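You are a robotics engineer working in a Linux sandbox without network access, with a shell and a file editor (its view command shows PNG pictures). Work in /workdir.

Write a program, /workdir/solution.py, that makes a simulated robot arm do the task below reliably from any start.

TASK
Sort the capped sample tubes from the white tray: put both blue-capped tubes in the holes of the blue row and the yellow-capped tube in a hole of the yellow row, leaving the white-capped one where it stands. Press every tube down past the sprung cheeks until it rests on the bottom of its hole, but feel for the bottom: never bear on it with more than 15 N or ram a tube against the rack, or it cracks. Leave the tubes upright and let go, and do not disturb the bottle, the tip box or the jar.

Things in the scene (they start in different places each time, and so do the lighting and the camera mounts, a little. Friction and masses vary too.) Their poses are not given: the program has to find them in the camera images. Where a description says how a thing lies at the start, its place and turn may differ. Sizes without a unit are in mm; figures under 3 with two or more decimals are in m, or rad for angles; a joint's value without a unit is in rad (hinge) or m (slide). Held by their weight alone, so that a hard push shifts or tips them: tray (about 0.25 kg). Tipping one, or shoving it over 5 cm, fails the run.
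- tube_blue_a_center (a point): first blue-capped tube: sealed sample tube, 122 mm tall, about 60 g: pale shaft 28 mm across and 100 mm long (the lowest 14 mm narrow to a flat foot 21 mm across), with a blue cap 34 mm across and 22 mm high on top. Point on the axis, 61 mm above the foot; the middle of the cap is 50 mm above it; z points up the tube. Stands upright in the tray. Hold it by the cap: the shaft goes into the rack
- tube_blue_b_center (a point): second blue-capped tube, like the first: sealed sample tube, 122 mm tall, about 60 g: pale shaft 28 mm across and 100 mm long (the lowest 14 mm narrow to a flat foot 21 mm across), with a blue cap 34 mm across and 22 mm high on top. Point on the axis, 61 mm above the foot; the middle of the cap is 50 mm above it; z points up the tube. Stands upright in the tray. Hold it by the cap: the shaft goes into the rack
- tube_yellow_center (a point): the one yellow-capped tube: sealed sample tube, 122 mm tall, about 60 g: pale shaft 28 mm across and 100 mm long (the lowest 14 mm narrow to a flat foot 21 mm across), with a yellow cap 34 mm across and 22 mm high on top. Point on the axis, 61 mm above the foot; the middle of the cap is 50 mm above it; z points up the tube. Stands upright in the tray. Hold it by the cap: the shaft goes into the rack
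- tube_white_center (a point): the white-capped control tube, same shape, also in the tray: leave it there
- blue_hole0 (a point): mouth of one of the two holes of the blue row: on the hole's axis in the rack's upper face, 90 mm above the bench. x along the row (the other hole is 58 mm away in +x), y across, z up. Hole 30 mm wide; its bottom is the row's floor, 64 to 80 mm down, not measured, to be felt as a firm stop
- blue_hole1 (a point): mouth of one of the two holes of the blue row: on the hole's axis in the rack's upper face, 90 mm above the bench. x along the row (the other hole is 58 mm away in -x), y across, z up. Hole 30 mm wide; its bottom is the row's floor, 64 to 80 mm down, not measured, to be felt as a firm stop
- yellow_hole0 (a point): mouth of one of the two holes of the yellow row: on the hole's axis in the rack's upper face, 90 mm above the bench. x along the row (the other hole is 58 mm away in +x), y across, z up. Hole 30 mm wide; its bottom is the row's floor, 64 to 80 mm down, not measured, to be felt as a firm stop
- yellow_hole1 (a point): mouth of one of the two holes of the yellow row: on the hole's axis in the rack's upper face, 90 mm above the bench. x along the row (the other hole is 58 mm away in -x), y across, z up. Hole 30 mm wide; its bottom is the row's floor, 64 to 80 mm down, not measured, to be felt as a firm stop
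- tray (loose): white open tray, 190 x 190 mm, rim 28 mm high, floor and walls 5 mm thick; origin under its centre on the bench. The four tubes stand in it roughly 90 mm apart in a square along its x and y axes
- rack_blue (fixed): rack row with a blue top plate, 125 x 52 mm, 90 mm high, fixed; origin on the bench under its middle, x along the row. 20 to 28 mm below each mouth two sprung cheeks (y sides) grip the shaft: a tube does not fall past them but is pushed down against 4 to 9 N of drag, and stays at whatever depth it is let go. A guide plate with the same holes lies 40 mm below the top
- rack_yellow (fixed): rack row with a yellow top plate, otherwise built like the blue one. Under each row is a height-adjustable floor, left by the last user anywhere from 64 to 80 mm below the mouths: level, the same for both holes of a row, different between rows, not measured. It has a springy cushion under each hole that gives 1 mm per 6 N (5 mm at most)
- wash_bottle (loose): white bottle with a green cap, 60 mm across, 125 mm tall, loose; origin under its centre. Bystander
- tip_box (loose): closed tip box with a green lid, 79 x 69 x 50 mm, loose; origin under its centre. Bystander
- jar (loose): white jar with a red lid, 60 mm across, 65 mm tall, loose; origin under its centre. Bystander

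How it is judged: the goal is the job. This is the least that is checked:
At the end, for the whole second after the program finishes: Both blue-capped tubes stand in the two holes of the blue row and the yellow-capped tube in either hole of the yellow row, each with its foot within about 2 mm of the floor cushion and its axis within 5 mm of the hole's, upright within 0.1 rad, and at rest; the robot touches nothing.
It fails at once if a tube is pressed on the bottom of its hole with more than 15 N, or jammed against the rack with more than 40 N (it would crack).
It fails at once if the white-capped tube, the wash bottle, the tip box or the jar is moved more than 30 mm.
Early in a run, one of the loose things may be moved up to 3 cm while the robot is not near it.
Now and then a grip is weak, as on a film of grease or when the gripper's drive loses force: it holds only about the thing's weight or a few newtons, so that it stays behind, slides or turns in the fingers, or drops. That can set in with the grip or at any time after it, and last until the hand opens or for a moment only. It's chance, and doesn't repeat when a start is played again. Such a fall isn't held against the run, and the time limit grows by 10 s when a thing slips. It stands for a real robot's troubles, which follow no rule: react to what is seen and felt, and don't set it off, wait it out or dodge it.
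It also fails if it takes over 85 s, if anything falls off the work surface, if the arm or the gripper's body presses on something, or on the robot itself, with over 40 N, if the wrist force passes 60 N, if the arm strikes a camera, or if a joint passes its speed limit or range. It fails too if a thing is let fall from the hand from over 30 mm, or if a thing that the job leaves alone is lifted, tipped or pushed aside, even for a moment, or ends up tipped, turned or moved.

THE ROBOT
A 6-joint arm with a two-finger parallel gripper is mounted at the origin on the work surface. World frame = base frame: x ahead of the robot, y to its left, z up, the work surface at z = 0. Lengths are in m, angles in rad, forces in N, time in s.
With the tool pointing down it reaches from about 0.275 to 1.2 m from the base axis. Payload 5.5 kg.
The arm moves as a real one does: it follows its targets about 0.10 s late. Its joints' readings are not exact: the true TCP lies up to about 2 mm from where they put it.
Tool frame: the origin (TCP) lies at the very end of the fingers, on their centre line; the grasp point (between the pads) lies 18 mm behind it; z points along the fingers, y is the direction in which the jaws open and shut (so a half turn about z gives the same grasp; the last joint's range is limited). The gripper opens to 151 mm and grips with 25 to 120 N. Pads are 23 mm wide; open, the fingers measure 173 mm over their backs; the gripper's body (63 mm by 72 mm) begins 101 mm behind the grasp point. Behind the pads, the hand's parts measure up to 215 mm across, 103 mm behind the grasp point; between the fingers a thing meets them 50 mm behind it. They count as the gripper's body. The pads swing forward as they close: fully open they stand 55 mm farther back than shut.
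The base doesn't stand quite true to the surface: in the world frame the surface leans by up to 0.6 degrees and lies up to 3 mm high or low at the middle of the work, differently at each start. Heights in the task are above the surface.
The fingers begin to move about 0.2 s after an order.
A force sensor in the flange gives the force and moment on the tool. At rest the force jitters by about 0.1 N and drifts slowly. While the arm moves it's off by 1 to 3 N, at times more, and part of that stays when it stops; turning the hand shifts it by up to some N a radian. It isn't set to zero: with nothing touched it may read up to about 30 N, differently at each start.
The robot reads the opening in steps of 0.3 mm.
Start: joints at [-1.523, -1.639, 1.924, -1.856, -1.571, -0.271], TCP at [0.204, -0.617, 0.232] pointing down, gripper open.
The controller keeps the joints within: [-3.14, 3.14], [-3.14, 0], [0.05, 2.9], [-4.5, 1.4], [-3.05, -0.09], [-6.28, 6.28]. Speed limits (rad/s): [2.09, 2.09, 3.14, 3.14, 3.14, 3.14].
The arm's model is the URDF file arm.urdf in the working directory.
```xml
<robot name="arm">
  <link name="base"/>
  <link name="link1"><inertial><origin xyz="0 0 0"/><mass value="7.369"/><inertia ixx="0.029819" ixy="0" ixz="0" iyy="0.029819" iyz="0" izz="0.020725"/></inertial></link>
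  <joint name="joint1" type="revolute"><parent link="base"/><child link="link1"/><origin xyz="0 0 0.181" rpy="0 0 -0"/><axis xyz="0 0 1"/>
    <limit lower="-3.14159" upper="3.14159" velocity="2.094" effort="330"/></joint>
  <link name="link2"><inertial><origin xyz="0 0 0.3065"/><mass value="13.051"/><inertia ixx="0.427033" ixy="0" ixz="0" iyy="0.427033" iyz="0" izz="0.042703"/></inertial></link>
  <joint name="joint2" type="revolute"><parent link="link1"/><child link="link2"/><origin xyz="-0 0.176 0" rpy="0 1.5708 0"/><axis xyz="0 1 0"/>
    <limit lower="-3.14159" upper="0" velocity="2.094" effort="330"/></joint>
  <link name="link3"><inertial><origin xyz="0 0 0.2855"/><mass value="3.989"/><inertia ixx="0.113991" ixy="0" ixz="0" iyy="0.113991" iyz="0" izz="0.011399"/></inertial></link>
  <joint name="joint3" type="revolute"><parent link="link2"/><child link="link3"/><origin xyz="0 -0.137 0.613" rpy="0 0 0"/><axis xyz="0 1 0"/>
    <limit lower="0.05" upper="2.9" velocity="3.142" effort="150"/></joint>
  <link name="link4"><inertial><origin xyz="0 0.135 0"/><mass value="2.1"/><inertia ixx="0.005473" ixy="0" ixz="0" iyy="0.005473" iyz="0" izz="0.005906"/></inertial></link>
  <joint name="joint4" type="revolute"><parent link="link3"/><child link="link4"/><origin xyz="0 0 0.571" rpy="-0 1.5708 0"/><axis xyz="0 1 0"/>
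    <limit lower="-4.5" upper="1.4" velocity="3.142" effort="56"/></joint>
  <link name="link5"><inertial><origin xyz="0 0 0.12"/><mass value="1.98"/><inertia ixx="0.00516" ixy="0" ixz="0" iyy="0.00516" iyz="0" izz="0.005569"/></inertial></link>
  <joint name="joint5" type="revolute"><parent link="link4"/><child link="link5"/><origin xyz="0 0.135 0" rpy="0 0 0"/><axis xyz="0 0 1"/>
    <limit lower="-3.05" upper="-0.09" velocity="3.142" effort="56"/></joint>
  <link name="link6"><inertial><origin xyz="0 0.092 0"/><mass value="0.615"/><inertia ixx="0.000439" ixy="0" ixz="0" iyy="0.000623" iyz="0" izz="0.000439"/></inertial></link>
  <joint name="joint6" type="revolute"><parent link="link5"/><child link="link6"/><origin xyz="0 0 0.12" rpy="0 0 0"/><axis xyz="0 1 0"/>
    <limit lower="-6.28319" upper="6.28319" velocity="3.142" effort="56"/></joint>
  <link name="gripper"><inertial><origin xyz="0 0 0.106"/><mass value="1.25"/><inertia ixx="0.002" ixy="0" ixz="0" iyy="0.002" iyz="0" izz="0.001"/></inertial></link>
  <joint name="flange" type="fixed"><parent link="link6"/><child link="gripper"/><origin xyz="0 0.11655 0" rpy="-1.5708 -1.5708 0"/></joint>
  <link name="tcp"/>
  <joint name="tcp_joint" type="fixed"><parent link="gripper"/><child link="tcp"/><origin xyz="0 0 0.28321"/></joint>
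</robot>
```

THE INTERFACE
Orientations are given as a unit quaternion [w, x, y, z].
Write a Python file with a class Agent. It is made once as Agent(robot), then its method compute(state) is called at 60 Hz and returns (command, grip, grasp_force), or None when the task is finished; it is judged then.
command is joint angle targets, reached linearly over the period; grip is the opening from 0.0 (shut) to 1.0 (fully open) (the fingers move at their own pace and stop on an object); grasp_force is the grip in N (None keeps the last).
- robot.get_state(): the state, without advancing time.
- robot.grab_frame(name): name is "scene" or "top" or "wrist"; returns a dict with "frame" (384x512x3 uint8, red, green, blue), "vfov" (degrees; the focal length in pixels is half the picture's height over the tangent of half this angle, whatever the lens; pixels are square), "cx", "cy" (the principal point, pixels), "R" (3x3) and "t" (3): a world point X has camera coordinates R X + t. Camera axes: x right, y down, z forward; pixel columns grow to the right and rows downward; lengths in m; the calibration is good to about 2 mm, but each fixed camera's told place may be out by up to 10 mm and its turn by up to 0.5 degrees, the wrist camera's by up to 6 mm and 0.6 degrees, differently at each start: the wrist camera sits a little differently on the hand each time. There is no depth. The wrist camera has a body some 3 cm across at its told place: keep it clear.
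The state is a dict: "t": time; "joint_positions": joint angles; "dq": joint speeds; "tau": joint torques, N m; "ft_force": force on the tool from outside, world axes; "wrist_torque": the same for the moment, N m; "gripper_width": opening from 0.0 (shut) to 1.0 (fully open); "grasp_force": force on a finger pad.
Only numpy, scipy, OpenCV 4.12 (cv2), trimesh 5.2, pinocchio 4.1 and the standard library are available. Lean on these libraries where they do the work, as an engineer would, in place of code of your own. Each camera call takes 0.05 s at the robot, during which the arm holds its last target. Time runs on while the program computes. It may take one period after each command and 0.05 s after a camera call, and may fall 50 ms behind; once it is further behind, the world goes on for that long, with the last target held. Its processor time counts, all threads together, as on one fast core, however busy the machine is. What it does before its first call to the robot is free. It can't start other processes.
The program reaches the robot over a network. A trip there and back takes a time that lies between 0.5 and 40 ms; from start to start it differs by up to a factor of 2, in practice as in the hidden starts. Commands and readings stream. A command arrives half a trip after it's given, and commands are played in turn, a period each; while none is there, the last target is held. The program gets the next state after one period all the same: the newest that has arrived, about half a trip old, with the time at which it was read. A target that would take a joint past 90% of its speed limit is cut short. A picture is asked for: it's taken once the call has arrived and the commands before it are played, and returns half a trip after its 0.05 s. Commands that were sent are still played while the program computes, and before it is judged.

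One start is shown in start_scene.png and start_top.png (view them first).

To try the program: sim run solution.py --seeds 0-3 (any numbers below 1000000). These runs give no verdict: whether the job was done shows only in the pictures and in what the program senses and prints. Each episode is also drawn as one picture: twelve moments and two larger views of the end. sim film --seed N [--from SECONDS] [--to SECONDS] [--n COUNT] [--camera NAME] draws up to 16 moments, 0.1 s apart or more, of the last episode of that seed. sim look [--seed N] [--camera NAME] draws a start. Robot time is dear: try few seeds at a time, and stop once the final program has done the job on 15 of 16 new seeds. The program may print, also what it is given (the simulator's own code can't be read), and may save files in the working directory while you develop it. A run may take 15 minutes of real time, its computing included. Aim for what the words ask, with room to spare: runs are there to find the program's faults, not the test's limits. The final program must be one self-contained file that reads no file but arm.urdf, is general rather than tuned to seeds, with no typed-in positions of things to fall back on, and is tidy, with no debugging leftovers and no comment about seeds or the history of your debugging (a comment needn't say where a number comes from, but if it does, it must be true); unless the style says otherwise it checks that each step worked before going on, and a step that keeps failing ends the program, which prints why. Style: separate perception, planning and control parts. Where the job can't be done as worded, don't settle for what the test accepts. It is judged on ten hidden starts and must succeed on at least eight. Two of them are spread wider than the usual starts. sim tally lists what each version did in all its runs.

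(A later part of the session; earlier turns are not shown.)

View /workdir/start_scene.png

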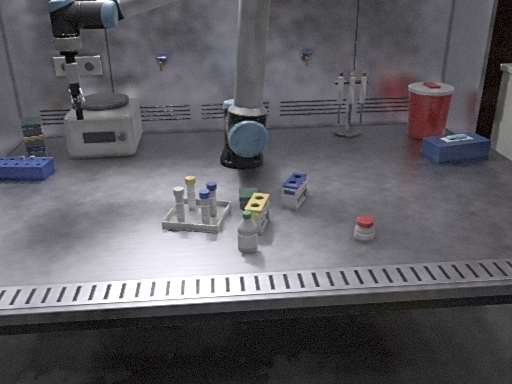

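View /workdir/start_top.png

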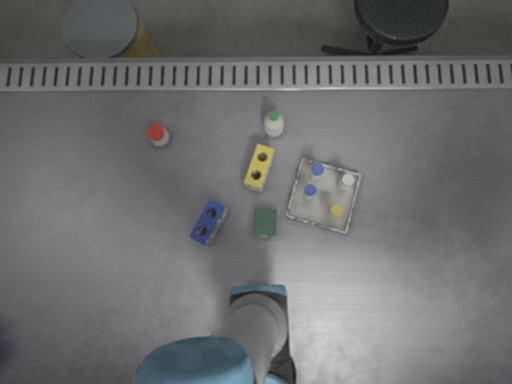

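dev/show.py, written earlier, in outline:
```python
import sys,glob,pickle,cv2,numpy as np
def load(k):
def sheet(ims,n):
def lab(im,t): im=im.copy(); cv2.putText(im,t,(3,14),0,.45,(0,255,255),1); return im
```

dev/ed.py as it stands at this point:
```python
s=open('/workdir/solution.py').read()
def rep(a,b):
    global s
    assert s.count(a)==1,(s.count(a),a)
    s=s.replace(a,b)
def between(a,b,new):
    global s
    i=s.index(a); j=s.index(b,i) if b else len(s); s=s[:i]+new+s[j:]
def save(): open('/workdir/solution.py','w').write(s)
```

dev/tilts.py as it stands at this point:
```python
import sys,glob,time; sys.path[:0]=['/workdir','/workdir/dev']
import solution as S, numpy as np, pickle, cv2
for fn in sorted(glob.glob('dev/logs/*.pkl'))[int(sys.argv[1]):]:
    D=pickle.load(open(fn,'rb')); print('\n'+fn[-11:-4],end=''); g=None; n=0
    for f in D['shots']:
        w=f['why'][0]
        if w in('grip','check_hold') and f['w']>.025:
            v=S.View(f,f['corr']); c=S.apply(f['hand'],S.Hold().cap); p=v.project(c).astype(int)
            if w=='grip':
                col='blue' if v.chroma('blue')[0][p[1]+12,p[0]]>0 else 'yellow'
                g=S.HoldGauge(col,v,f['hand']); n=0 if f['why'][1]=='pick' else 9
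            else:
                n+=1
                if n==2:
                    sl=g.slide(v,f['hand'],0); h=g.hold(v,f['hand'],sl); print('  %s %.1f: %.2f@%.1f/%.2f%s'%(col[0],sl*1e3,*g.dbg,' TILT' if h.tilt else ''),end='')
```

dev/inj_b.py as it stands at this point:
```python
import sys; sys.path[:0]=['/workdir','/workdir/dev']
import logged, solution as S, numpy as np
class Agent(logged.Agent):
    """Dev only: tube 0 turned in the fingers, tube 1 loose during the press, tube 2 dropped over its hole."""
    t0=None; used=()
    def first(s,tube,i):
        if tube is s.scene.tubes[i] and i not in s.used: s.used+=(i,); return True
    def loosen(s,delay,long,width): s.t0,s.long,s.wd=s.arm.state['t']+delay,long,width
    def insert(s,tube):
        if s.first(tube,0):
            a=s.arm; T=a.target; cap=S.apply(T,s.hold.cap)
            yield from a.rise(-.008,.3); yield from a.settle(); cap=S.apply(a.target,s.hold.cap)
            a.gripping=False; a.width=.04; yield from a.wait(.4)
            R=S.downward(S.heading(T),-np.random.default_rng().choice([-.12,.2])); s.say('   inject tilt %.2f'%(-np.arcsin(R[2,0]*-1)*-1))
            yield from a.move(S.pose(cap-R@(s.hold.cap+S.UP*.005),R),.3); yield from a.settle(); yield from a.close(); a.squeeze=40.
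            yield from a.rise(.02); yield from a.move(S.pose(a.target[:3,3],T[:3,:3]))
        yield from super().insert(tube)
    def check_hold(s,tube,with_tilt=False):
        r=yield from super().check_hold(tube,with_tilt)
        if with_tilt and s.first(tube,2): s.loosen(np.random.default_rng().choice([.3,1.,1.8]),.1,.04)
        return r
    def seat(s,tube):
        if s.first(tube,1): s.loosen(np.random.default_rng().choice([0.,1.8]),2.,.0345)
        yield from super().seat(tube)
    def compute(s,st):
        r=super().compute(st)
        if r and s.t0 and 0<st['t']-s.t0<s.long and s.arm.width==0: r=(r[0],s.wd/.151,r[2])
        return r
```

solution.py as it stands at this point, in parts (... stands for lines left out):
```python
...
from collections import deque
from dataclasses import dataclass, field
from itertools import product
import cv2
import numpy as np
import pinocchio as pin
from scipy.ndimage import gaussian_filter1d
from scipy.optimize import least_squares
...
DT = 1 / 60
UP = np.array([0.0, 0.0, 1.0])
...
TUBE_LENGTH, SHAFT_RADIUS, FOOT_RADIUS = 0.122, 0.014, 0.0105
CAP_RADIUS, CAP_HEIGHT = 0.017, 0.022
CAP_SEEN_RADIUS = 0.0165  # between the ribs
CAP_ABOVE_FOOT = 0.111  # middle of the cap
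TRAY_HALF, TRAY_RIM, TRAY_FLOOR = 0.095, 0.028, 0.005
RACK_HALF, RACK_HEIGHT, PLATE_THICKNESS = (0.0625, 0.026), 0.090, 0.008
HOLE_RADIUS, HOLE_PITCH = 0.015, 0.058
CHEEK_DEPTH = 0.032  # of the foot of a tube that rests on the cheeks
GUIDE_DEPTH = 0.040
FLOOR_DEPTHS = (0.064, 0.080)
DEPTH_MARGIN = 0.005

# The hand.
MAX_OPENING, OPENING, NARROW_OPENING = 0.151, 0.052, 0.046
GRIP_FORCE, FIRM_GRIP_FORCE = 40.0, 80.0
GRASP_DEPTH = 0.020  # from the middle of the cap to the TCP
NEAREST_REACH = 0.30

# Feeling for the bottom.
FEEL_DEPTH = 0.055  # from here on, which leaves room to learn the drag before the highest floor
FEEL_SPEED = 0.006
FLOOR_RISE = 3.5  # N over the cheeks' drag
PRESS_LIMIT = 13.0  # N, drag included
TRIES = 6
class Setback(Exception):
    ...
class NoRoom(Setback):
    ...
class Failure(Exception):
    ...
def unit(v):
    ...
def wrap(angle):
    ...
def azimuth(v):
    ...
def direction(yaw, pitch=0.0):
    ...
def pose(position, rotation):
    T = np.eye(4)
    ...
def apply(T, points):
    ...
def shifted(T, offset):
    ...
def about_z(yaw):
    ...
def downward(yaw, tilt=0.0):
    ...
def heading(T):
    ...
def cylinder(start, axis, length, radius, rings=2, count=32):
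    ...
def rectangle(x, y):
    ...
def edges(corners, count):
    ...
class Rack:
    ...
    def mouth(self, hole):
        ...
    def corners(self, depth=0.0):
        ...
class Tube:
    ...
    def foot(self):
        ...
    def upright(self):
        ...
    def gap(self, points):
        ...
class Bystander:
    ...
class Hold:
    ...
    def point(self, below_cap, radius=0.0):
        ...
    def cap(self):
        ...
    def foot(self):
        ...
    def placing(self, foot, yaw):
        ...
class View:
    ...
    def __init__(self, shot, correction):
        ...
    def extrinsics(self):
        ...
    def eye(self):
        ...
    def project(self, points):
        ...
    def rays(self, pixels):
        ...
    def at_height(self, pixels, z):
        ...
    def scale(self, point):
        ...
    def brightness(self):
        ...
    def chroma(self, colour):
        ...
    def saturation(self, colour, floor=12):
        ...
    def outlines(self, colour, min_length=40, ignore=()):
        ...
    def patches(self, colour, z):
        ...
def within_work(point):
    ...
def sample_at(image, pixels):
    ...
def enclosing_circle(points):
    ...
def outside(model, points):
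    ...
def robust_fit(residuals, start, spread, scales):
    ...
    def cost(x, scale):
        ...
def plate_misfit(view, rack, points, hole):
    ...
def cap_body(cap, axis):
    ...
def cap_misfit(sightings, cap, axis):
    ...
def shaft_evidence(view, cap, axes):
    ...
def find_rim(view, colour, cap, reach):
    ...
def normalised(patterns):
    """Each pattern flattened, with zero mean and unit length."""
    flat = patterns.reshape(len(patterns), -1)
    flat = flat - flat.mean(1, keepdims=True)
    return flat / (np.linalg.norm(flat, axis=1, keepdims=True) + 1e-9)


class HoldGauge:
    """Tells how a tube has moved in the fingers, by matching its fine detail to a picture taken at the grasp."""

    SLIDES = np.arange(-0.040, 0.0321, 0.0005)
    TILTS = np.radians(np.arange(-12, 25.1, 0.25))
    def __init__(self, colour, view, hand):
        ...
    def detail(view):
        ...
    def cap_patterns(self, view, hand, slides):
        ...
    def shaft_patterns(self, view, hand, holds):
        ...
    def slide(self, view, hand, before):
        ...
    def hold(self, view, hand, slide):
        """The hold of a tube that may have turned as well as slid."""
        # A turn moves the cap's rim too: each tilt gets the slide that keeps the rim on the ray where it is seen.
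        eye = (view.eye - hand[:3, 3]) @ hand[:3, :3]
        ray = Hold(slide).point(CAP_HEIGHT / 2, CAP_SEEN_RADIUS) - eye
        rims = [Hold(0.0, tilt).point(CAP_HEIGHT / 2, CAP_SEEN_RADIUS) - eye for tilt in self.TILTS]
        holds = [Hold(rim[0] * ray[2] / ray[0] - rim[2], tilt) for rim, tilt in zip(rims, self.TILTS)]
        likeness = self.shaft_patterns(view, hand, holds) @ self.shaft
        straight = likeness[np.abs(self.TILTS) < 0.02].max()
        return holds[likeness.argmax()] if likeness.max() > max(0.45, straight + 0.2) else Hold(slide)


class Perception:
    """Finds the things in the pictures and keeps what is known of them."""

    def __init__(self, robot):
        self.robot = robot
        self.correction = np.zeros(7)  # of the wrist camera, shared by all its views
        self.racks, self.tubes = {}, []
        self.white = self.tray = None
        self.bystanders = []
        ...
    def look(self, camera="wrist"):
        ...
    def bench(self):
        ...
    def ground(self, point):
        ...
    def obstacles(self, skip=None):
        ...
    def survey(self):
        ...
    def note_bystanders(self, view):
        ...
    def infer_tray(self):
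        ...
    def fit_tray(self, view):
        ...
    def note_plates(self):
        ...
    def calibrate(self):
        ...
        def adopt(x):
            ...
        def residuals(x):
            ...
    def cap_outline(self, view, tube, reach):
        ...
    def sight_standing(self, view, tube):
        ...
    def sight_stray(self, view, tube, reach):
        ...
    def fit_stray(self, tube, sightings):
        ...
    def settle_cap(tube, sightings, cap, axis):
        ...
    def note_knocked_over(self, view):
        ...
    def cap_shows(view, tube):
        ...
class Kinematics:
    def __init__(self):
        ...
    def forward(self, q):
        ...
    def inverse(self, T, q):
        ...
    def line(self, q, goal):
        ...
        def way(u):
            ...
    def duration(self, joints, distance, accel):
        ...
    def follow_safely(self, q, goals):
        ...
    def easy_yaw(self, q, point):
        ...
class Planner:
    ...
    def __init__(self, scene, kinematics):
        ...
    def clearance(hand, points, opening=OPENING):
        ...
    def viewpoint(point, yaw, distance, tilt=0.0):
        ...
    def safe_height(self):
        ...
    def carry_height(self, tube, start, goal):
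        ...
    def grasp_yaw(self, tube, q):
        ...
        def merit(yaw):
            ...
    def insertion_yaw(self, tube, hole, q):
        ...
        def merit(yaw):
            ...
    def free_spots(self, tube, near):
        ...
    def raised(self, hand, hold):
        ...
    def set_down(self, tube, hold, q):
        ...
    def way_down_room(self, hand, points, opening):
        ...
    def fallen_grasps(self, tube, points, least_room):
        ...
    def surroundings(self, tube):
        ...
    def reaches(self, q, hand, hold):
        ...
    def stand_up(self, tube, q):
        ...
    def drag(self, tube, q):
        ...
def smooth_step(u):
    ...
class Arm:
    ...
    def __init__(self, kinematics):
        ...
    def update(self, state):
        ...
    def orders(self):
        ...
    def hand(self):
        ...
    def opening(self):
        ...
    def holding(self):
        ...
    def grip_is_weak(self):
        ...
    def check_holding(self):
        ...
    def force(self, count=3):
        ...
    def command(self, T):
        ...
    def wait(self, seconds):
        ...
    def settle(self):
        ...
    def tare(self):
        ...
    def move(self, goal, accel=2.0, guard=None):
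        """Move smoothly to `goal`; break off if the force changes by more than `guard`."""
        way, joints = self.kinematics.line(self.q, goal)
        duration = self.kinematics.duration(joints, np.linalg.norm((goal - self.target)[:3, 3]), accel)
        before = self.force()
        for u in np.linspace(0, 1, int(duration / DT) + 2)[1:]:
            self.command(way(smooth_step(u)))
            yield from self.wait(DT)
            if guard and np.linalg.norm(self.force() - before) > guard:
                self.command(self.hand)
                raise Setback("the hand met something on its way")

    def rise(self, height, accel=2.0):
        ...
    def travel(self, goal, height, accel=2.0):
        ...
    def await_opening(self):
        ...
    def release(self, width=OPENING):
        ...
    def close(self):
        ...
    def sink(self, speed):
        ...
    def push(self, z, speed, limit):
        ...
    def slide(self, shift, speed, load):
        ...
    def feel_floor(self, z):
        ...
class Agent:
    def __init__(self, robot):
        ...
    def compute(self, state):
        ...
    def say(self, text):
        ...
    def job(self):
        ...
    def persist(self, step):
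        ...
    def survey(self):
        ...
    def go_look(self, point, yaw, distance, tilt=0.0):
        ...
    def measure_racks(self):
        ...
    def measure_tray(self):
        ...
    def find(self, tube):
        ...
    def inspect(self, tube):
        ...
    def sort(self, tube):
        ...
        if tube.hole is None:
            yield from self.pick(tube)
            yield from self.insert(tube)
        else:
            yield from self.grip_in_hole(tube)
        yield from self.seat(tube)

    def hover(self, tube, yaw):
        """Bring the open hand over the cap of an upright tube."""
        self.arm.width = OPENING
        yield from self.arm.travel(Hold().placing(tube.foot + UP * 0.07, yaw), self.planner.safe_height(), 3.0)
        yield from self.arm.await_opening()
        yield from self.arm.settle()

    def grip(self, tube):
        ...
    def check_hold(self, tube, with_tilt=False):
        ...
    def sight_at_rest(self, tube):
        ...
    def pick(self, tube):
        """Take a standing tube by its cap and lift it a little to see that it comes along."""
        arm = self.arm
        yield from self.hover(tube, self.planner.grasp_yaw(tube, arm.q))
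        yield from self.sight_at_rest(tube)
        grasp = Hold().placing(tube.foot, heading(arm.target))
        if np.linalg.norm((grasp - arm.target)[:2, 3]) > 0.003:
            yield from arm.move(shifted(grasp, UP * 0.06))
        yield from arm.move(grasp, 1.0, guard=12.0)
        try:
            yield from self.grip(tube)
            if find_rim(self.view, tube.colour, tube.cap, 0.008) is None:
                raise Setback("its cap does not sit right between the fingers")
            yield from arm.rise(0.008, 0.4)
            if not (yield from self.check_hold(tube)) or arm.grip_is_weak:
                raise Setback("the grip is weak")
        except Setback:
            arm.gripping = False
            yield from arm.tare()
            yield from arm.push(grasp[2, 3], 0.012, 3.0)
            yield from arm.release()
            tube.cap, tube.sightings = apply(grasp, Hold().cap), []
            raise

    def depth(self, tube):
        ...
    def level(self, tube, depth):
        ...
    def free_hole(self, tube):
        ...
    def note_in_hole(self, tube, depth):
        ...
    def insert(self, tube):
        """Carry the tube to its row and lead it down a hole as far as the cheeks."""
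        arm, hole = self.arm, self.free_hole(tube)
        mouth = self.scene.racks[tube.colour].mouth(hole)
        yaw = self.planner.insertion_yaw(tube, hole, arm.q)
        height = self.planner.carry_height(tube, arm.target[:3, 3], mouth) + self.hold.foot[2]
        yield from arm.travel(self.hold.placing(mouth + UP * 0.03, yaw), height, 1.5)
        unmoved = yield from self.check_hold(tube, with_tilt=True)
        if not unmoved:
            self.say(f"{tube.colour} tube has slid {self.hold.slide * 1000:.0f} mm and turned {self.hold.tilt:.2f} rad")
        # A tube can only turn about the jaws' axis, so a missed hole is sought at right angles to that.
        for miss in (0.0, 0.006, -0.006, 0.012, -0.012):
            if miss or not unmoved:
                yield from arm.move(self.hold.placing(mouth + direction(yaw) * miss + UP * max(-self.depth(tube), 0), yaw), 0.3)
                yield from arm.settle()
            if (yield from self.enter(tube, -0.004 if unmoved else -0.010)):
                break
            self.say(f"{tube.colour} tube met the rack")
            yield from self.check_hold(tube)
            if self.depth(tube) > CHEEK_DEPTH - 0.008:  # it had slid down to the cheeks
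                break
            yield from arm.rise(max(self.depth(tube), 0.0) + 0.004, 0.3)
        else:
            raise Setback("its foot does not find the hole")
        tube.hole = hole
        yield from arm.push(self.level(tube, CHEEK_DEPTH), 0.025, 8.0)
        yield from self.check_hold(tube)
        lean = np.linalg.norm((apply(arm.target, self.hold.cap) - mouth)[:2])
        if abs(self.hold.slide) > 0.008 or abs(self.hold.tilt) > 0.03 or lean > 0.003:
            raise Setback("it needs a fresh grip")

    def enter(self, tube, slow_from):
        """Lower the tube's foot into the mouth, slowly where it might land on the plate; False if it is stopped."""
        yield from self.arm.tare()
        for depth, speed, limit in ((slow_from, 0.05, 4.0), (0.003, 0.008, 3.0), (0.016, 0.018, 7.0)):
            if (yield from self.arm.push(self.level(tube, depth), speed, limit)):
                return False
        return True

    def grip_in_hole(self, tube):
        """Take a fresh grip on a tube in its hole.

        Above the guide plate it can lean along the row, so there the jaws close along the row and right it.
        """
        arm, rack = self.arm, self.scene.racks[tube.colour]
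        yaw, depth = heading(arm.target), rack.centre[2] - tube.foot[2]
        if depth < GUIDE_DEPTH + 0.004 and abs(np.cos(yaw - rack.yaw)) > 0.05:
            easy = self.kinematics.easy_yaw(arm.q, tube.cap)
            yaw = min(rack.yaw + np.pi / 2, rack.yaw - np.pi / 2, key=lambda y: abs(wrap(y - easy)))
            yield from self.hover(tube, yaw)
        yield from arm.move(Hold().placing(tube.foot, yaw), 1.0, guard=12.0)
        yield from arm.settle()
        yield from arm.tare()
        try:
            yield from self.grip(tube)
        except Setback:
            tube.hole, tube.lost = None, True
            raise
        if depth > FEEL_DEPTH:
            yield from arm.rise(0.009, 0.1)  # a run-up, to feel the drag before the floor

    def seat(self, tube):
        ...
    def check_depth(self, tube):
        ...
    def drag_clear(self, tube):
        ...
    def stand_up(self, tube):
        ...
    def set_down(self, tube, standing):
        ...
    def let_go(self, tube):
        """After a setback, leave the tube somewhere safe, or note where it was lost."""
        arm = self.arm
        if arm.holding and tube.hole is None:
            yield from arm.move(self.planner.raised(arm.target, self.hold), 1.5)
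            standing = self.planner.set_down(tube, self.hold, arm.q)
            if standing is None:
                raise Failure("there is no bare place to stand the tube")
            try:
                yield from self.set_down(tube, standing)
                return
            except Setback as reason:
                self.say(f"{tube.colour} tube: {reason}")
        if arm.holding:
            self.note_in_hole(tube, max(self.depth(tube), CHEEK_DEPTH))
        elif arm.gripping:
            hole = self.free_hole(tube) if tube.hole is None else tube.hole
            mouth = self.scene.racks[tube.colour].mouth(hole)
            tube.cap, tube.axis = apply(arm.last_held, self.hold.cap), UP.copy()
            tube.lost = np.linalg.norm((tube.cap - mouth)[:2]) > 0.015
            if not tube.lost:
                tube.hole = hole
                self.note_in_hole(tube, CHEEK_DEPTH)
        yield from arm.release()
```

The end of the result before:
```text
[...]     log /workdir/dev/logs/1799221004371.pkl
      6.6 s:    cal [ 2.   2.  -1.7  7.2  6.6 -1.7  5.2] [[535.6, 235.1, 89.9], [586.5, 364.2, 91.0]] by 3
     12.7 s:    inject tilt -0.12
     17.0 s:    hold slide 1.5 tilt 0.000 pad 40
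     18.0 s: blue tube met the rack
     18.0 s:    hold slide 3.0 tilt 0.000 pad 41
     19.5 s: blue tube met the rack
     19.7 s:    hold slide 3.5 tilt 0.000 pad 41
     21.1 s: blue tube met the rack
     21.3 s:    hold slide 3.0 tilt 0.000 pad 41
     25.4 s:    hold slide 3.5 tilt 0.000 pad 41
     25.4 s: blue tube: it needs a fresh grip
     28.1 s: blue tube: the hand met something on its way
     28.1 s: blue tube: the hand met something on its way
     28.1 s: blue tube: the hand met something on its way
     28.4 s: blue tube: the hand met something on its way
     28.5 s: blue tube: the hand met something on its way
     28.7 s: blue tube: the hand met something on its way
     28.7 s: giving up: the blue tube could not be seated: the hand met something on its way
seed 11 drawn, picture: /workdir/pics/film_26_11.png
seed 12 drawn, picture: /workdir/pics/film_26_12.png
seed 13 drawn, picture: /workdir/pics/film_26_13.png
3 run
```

```bash
cd /workdir; python dev/show.py 1004371 hand 9 30; python dev/show.py 1004371 plot 17 29; python - <<'E'
import sys; sys.path[:0]=['dev','.']
from show import *
import solution as S
D=load('1004371'); L=np.array(D['log']); L=L[L[:,0]>17]; F=np.linalg.norm(L[:,7:10]-L[0,7:10],axis=1)
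print([(round(t,2),round(f)) for t,f in zip(L[:,0],F) if f>15])
F=[f for f in D['shots'] if f['why'][0] in('grip','check_hold')]
g=S.HoldGauge('blue',S.View(F[0],F[0]['corr']),F[0]['hand']); v=S.View(F[2],F[2]['corr']); hand=F[2]['hand']; slide=g.slide(v,hand,0)
eye = (v.eye - hand[:3, 3]) @ hand[:3, :3]
for ds in(-.002,-.001,0,.001,.002):
  ray = S.Hold(slide+ds).point(.011,.0165) - eye
  rims = [S.Hold(0.0, t).point(.011,.0165) - eye for t in g.TILTS]
  holds = [S.Hold(r[0] * ray[2] / ray[0] - r[2], t) for r, t in zip(rims, g.TILTS)]
  print(ds,(g.shaft_patterns(v,hand,holds)@g.shaft)[:60:3].round(2))
E
```

View /workdir/m.png

View /workdir/p.png

```text
[(np.float64(28.03), 22), (np.float64(28.05), 41), (np.float64(28.07), 47), (np.float64(28.08), 52), (np.float64(28.1), 49), (np.float64(28.12), 33), (np.float64(28.13), 22), (np.float64(28.15), 16), (np.float64(28.32), 19), (np.float64(28.33), 24), (np.float64(28.35), 30), (np.float64(28.37), 36), (np.float64(28.38), 42), (np.float64(28.4), 48), (np.float64(28.42), 46), (np.float64(28.43), 28), (np.float64(28.45), 18), (np.float64(28.63), 19), (np.float64(28.65), 24), (np.float64(28.67), 30), (np.float64(28.68), 36), (np.float64(28.7), 43)]
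-0.002 [ 0.05  0.06  0.12  0.1   0.01  0.09  0.23  0.32  0.33  0.31  0.27  0.27
  0.31  0.34  0.38  0.35  0.26  0.15  0.02 -0.08]
-0.001 [ 0.07  0.09  0.11  0.02  0.    0.15  0.31  0.39  0.38  0.33  0.28  0.29
  0.32  0.36  0.37  0.31  0.21  0.09 -0.04 -0.13]
0 [ 0.09  0.09  0.05 -0.06  0.05  0.25  0.42  0.46  0.4   0.33  0.29  0.31
  0.33  0.36  0.35  0.26  0.15  0.02 -0.1  -0.19]
0.001 [ 0.06  0.04 -0.03 -0.05  0.16  0.38  0.52  0.49  0.4   0.32  0.29  0.31
  0.33  0.35  0.31  0.2   0.07 -0.06 -0.18 -0.25]
0.002 [ 0.   -0.03 -0.06  0.06  0.31  0.52  0.58  0.49  0.37  0.29  0.29  0.31
  0.32  0.32  0.25  0.12 -0.02 -0.16 -0.26 -0.31]
```

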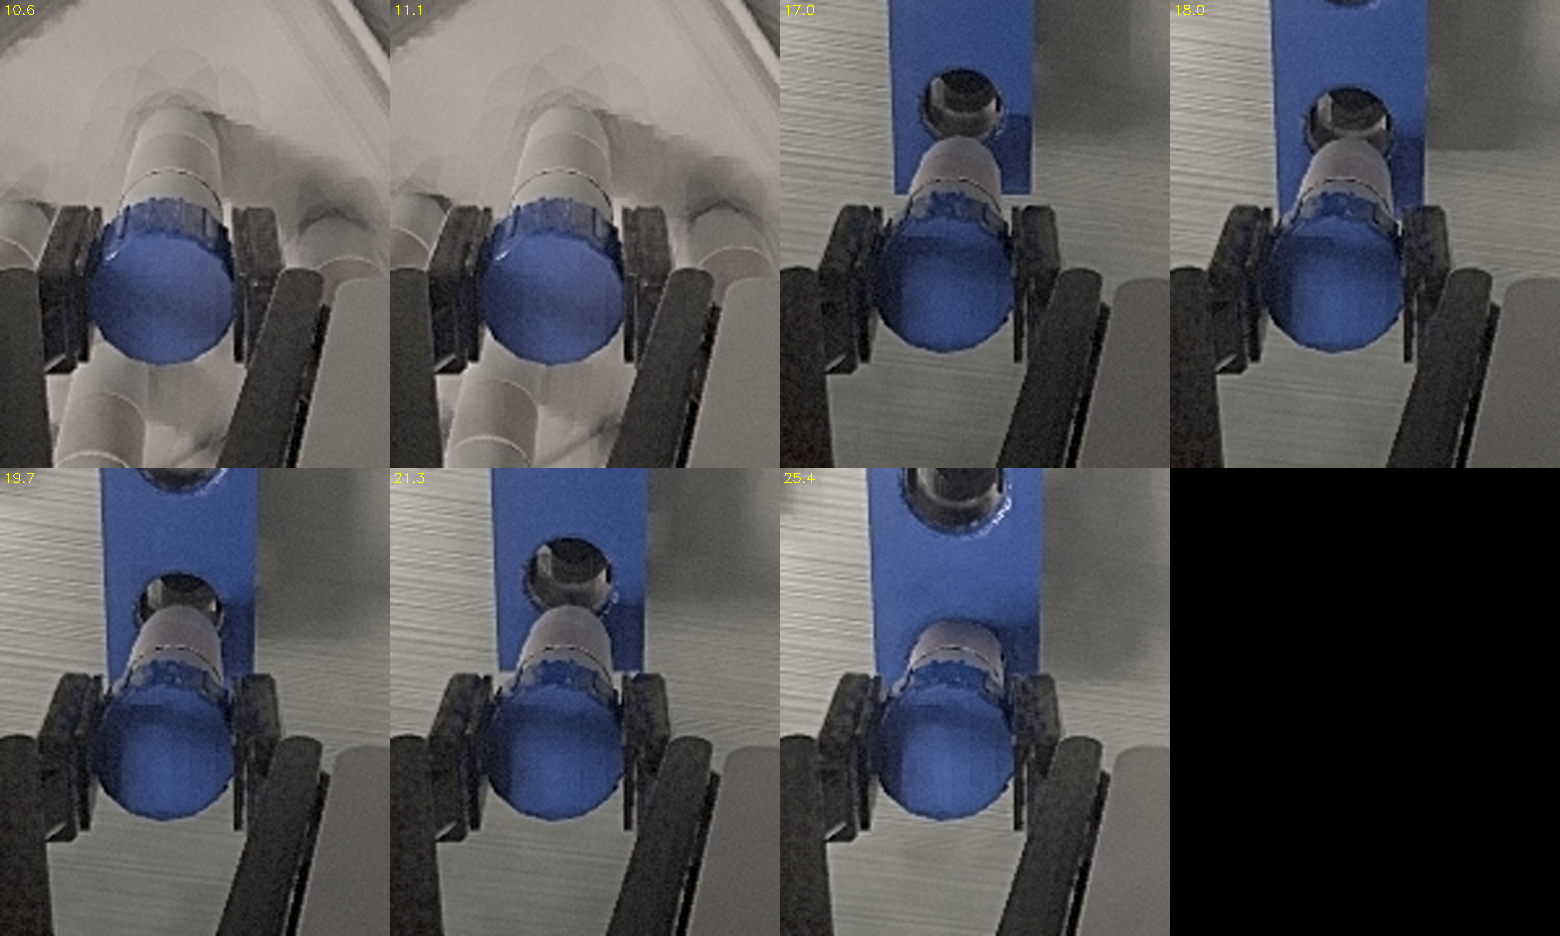

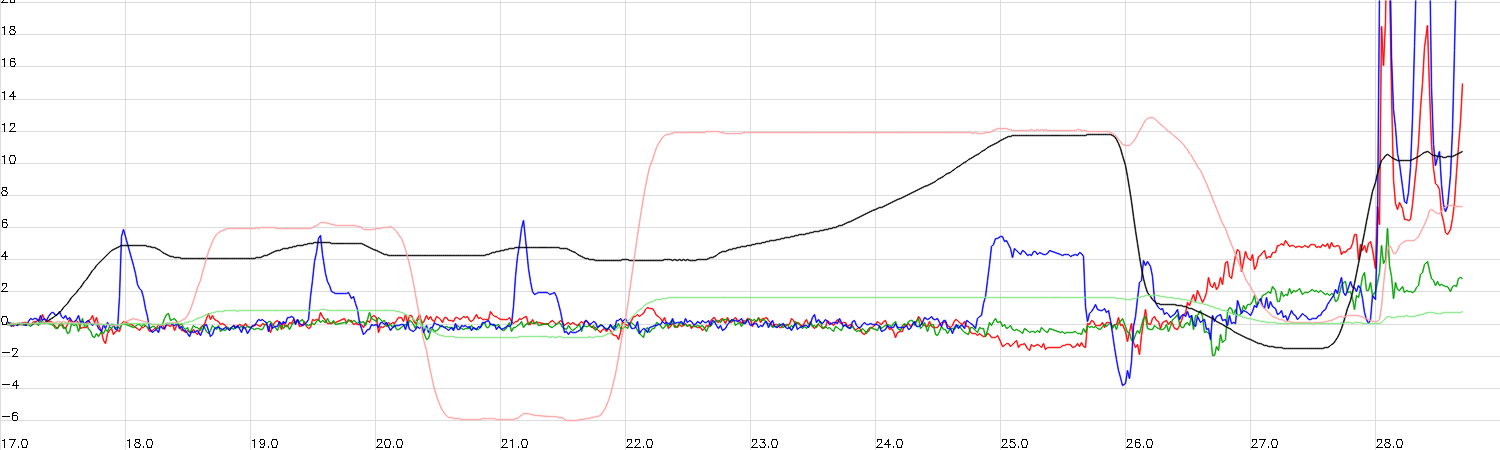

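```bash
cd /workdir; python - <<'E'
import sys; sys.path.insert(0,'dev')
from ed import *
rep("np.arange(-12, 25.1, 0.25)","np.arange(-12, 25.1, 0.5)")
between("        # A turn moves the cap's rim too","\n\nclass Perception",'''        # A turn moves the cap's rim too: each tilt gets slides that keep the rim near the ray where it is seen.
        eye = (view.eye - hand[:3, 3]) @ hand[:3, :3]
        ray = Hold(slide).point(CAP_HEIGHT / 2, CAP_SEEN_RADIUS) - eye
        holds = []
        for tilt in self.TILTS:
            rim = Hold(0.0, tilt).point(CAP_HEIGHT / 2, CAP_SEEN_RADIUS) - eye
            holds += [Hold(rim[0] * ray[2] / ray[0] - rim[2] + doubt, tilt) for doubt in (-0.002, 0.0, 0.002)]
        likeness = self.shaft_patterns(view, hand, holds) @ self.shaft
        straight = likeness[[abs(h.tilt) < 0.02 for h in holds]].max()
        return holds[likeness.argmax()] if likeness.max() > max(0.45, straight + 0.2) else Hold(slide)
''')
rep('''        tube.hole = hole
        yield from arm.push(self.level(tube, CHEEK_DEPTH), 0.025, 8.0)
        yield from self.check_hold(tube)
        lean = np.linalg.norm((apply(arm.target, self.hold.cap) - mouth)[:2])
        if abs(self.hold.slide) > 0.008 or abs(self.hold.tilt) > 0.03 or lean > 0.003:
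''','''        tube.hole = hole
        # The shaft now passes through the mouth, so the cap's offset from there tells how the tube leans.
        offset = apply(arm.target, self.hold.cap) - mouth
        lean = offset @ direction(yaw) / offset[2]
        if abs(lean) > 0.03:
            foot = mouth - UP * self.depth(tube)
            self.hold.tilt -= lean
            yield from arm.move(self.hold.placing(foot, yaw), 0.1)
        yield from arm.push(self.level(tube, CHEEK_DEPTH), 0.025, 8.0)
        yield from self.check_hold(tube)
        if abs(self.hold.slide) > 0.008 or abs(self.hold.tilt) > 0.03:
''')
rep("((slow_from, 0.05, 4.0)","((slow_from, 0.04, 4.0)")
between("        if depth < GUIDE_DEPTH + 0.004","        try:\n            yield from self.grip(tube)\n        except Setback:\n            tube.hole",'''        if depth < GUIDE_DEPTH + 0.004:
            easy = self.kinematics.easy_yaw(arm.q, tube.cap)
            yaw = min(rack.yaw + np.pi / 2, rack.yaw - np.pi / 2, key=lambda y: abs(wrap(y - easy)))
            yield from self.hover(tube, yaw, WIDE_OPENING)
            yield from arm.move(Hold().placing(tube.foot + UP * 0.04, yaw))
        grasp = Hold().placing(tube.foot, yaw)
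        yield from arm.move(shifted(grasp, UP * max(arm.target[2, 3] - grasp[2, 3], 0.0)), 0.5, guard=8.0)
        yield from arm.settle()
        yield from arm.tare()
        if (yield from arm.push(grasp[2, 3], 0.03, 3.0)):
            yield from arm.rise(0.01)
            raise Setback("the fingers landed on its cap")
''')
rep("def hover(self, tube, yaw):","def hover(self, tube, yaw, opening=OPENING):")
rep("        self.arm.width = OPENING\n        yield from self.arm.travel","        self.arm.width = opening\n        yield from self.arm.travel")
rep("MAX_OPENING, OPENING, NARROW_OPENING = 0.151, 0.052, 0.046","MAX_OPENING, WIDE_OPENING, OPENING, NARROW_OPENING = 0.151, 0.064, 0.052, 0.046")
rep('''                self.command(self.hand)
''','''                self.command(self.hand)
                yield from self.rise(0.01)
''')
save()
s=open('dev/tilts.py').read().replace("""print('  %s %.1f: %.2f@%.1f/%.2f%s'%(col[0],sl*1e3,*g.dbg,' TILT' if h.tilt else ''),end='')""","print('  %s %.1f %.1f'%(col[0],h.slide*1e3,np.degrees(h.tilt)),end='')")
open('dev/tilts.py','w').write(s)
E
OMP_NUM_THREADS=1 python dev/tilts.py 4 | grep ' '; sed -i 's/choice(\[-.12,.2\])/choice([-.12,-.17])/' dev/inj_b.py;  sim run dev/inj_b.py --seeds 13-14
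```

```text
9478261  b 6.0 0.0  b 0.5 0.0  y 0.5 0.0
9478406  b 0.5 0.0  b 0.0 0.0  y 0.0 0.0
9480640  b 3.5 0.0  b 0.5 0.0  y -0.5 0.0
9482482  b 0.0 0.0  b 0.0 0.0  y -0.5 0.0
9656240  b 0.0 0.0  b 5.0 0.0  y 0.5 0.0
0298511  b 0.0 0.0  b 0.0 0.0  y -0.5 0.0
0298526  b 0.0 0.0  b 0.5 0.0  y -0.5 0.0
0299070  b 0.0 0.0  b 0.0 0.0  y 0.0 0.0
0668068  b 6.3 4.0  b 0.0 0.0
0668326  b 2.0 5.5
0668608  b 2.1 6.0  b 0.0 0.0  y 0.5 0.0
1003845  b 7.4 13.0  b -0.5 0.0  y 0.0 0.0
1003850  b 6.8 11.0  b -0.5 0.0  y 0.0 0.0
1004371  b 5.4 -7.5
seed 13: ran (82.68 s, 0.94 s of it while the program computed)
  peaks (forces smoothed over 0.04 s; joint_speed as a share of its limit): {'wrist_N': 10.17, 'joint_speed': 0.83}
  printed:
    log /workdir/dev/logs/1799221265976.pkl
      6.6 s:    cal [ 2.   2.  -1.7  7.2  6.6 -1.7  5.2] [[535.6, 235.1, 89.9], [586.5, 364.2, 91.0]] by 3
     12.2 s:    inject tilt -0.12
     16.5 s:    hold slide 5.4 tilt -0.131 pad 79
     16.5 s: blue tube has slid 5 mm and turned -0.13 rad
     21.6 s:    hold slide 3.5 tilt -0.131 pad 80
     21.6 s: blue tube: it needs a fresh grip
     33.0 s: blue tube seated 70 mm down, pressed with 9 N
     36.6 s:    hold slide 7.5 tilt 0.000 pad 4
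     37.9 s: blue tube: the grip is weak
     55.5 s:    hold slide -11.0 tilt 0.000 pad 81
     55.5 s: blue tube: it slides in the fingers
     62.5 s: blue tube seated 73 mm down, pressed with 8 N
     69.1 s:    hold slide 1.0 tilt 0.000 pad 40
     70.5 s: yellow tube: it has left the fingers
     81.3 s: yellow tube seated 67 mm down, pressed with 9 N
     81.3 s: all three tubes are seated
seed 14: ran (77.86 s, 0.94 s of it while the program computed)
  peaks (forces smoothed over 0.04 s; joint_speed as a share of its limit): {'wrist_N': 8.5, 'joint_speed': 0.82}
  printed:
    log /workdir/dev/logs/1799221271767.pkl
      7.2 s:    cal [ 1.1  1.8  0.5 -1.1 -1.2 -2.9  3.2] [[439.2, 214.8, 88.8], [565.4, 317.5, 89.6]] by 3
     13.2 s:    inject tilt -0.12
     17.2 s:    hold slide 9.0 tilt -0.131 pad 40
     17.2 s: blue tube has slid 9 mm and turned -0.13 rad
     21.7 s:    hold slide 5.0 tilt -0.131 pad 40
     21.7 s: blue tube: it needs a fresh grip
     32.8 s: blue tube seated 70 mm down, pressed with 8 N
     49.5 s:    hold slide -11.0 tilt 0.000 pad 81
     49.5 s: blue tube: it slides in the fingers
     56.1 s: blue tube seated 71 mm down, pressed with 8 N
     62.5 s:    hold slide -1.5 tilt 0.000 pad 40
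     63.9 s: yellow tube: it has left the fingers
     76.4 s: yellow tube seated 78 mm down, pressed with 8 N
     76.4 s: all three tubes are seated
seed 13 drawn, picture: /workdir/pics/film_28_13.png
seed 14 drawn, picture: /workdir/pics/film_28_14.png
2 run
```

```bash
cd /workdir; for s in $(seq 200 259); do sim look --seed $s --camera top; done | awk '{print $2}' > dev/looks.txt; cat > dev/tops.py <<'E'
import sys; sys.path[:0]=['/workdir','/workdir/dev']
import solution as S, numpy as np, cv2
from show import *
f0=load('1004371')['shots'][0]
class R:
    def grab_frame(s,n): return s.f
r=R(); ims=[]; mins=[]
for i,fn in enumerate(open('dev/looks.txt').read().split()):
    im=cv2.imread(fn); r.f=dict(f0,frame=im[...,::-1].copy()); P=S.Perception(r); v=P.look('top')
    try:
        P.survey(); sat=[float(S.sample_at(v.saturation(t.colour,40),v.project(t.cap)[None,None])[0,0]) for t in P.tubes]
        sides=sorted(np.linalg.norm(P.tubes[k].cap-P.tubes[k-1].cap) for k in range(3))
        n=[len(v.patches(c,.1)) for c in('blue','yellow')]
        rs=[np.percentile(S.sample_at(v.saturation(k.colour,40),v.project(S.edges((k.corners()-k.centre)*.8+k.centre,8))[None]),10) for k in P.racks.values()]
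        mins.append((min(sat),min(rs),i))
        if len(P.bystanders)!=3 or n!=[3,2] or sides[0]<.07 or sides[2]>.15: print(i,len(P.bystanders),n,np.round(sides,3)); ims.append(lab(im,str(i)))
    except S.Setback as e: print(i,e); ims.append(lab(im,str(i)))
print(np.round(sorted(mins)[:4],2),np.round(sorted(mins,key=lambda m:m[1])[:4],2))
if ims: cv2.imwrite('m.png',sheet(ims[:9],3))
E
OMP_NUM_THREADS=1 python dev/tops.py
```

```text
1 3 [3, 2] [0.065 0.069 0.113]
2 3 [3, 2] [0.068 0.079 0.089]
3 3 [3, 2] [0.065 0.069 0.089]
4 3 [3, 3] [0.078 0.102 0.113]
5 3 [3, 2] [0.066 0.078 0.082]
6 3 [3, 2] [0.064 0.066 0.123]
7 3 [3, 3] [0.067 0.069 0.088]
10 3 [3, 2] [0.068 0.071 0.128]
11 3 [3, 2] [0.062 0.083 0.084]
13 3 [3, 3] [0.067 0.071 0.113]
15 3 [3, 2] [0.069 0.076 0.14 ]
16 3 [3, 2] [0.067 0.069 0.092]
17 3 [3, 2] [0.067 0.074 0.118]
18 3 [3, 2] [0.062 0.064 0.1  ]
19 3 [3, 2] [0.068 0.074 0.085]
20 3 [3, 2] [0.067 0.079 0.101]
21 the overhead camera shows 0 blue rows and 2 blue caps
22 3 [3, 2] [0.062 0.064 0.114]
23 3 [3, 2] [0.069 0.069 0.116]
24 3 [3, 2] [0.069 0.078 0.096]
25 3 [3, 2] [0.066 0.093 0.098]
26 3 [3, 2] [0.063 0.07  0.133]
27 3 [3, 2] [0.065 0.066 0.095]
28 3 [3, 2] [0.064 0.079 0.081]
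30 3 [3, 3] [0.063 0.067 0.106]
31 3 [3, 3] [0.077 0.083 0.088]
32 3 [3, 2] [0.062 0.086 0.108]
34 3 [3, 2] [0.064 0.064 0.124]
35 2 [3, 3] [0.077 0.079 0.088]
36 3 [3, 2] [0.066 0.068 0.132]
37 3 [3, 2] [0.067 0.078 0.133]
38 2 [3, 2] [0.069 0.082 0.104]
39 3 [3, 3] [0.064 0.069 0.105]
40 3 [3, 2] [0.065 0.068 0.09 ]
41 3 [3, 2] [0.064 0.071 0.111]
42 2 [3, 2] [0.072 0.087 0.115]
43 3 [3, 2] [0.063 0.069 0.099]
45 3 [3, 2] [0.065 0.067 0.069]
46 3 [3, 2] [0.063 0.075 0.095]
47 3 [3, 2] [0.068 0.068 0.092]
48 3 [3, 2] [0.065 0.066 0.104]
49 3 [3, 3] [0.073 0.077 0.095]
51 3 [3, 2] [0.062 0.067 0.098]
53 3 [3, 2] [0.065 0.065 0.128]
54 2 [3, 2] [0.063 0.077 0.097]
55 3 [3, 3] [0.066 0.069 0.112]
56 3 [3, 2] [0.065 0.074 0.092]
57 3 [3, 2] [0.063 0.074 0.095]
[[ 0.25  0.24 45.  ]
 [ 0.26  0.23 28.  ]
 [ 0.26  0.3  17.  ]
 [ 0.26  0.27 20.  ]] [[ 0.37  0.15 57.  ]
 [ 0.36  0.17 42.  ]
 [ 0.36  0.17 25.  ]
 [ 0.33  0.19 54.  ]]
```

```bash
cd /workdir; cat > dev/tops2.py <<'E'
import sys; sys.path[:0]=['/workdir','/workdir/dev']
import solution as S, numpy as np, cv2
from show import *
f0=load('1004371')['shots'][0]; L=open('dev/looks.txt').read().split(); ims=[]
for i in map(int,sys.argv[1:]):
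    im=cv2.imread(L[i]); v=S.View(dict(f0,frame=im[...,::-1].copy()),np.zeros(7)); big=cv2.resize(im,None,fx=2,fy=2,interpolation=cv2.INTER_CUBIC)
    for c in('blue','yellow','green','red'):
        for p,h in v.outlines(c,16):
            for q in p: cv2.circle(big,tuple((q*2+.5).astype(int).tolist()),0,(0,0,255))
        print(i,c,[(p[0][:2].round(2).tolist(),round(p[1]*1e3),round(p[2]*1e3)) for p in v.patches(c,.09)])
    ims.append(lab(big[120:560,180:860],str(i)))
cv2.imwrite('m.png',sheet(ims,2))
E
python dev/tops2.py 21 4 35 45 57 42
```

View /workdir/m.png

```text
21 blue [([0.48, -0.41], 37, 33), ([0.49, 0.32], 80, 57), ([0.51, -0.34], 36, 32)]
21 yellow [([0.41, -0.37], 38, 35), ([0.6, 0.21], 135, 59)]
21 green [([0.4, 0.06], 74, 63), ([0.74, 0.02], 30, 26)]
21 red [([0.7, 0.38], 56, 52)]
4 blue [([0.39, -0.28], 34, 32), ([0.4, -0.21], 33, 32), ([0.4, 0.23], 129, 56)]
4 yellow [([0.49, -0.28], 35, 34), ([0.48, 0.38], 130, 57)]
4 green [([0.43, 0.02], 75, 65), ([0.71, -0.04], 26, 24)]
4 red [([0.66, 0.32], 50, 49)]
35 blue [([0.52, -0.28], 35, 32), ([0.52, 0.15], 127, 56), ([0.57, -0.34], 35, 33)]
35 yellow [([0.39, 0.34], 127, 57), ([0.61, -0.27], 35, 34), ([0.98, 0.36], 97, 95)]
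35 green [([0.37, -0.01], 75, 65), ([0.68, -0.03], 26, 26)]
35 red [([0.64, 0.34], 50, 47)]
45 blue [([0.52, -0.07], 32, 30), ([0.48, 0.22], 128, 56), ([0.59, -0.07], 32, 29)]
45 yellow [([0.55, -0.13], 34, 32), ([0.59, 0.09], 129, 57)]
45 green [([0.4, 0.08], 75, 65), ([0.77, -0.01], 25, 23)]
45 red [([0.67, 0.37], 52, 52)]
57 blue [([0.52, -0.23], 33, 32), ([0.54, 0.36], 126, 55), ([0.58, -0.2], 33, 31)]
57 yellow [([0.4, 0.2], 131, 58), ([0.55, -0.3], 37, 35)]
57 green [([0.39, -0.01], 78, 67), ([0.76, 0.11], 27, 24)]
57 red [([0.71, 0.33], 53, 49)]
42 blue [([0.56, 0.33], 129, 54), ([0.59, -0.24], 34, 31), ([0.6, -0.17], 33, 29)]
42 yellow [([0.56, 0.19], 129, 57), ([0.69, -0.18], 37, 34)]
42 green [([0.4, 0.05], 77, 67), ([0.77, -0.07], 28, 24)]
42 red [([0.72, 0.32], 52, 45)]
```

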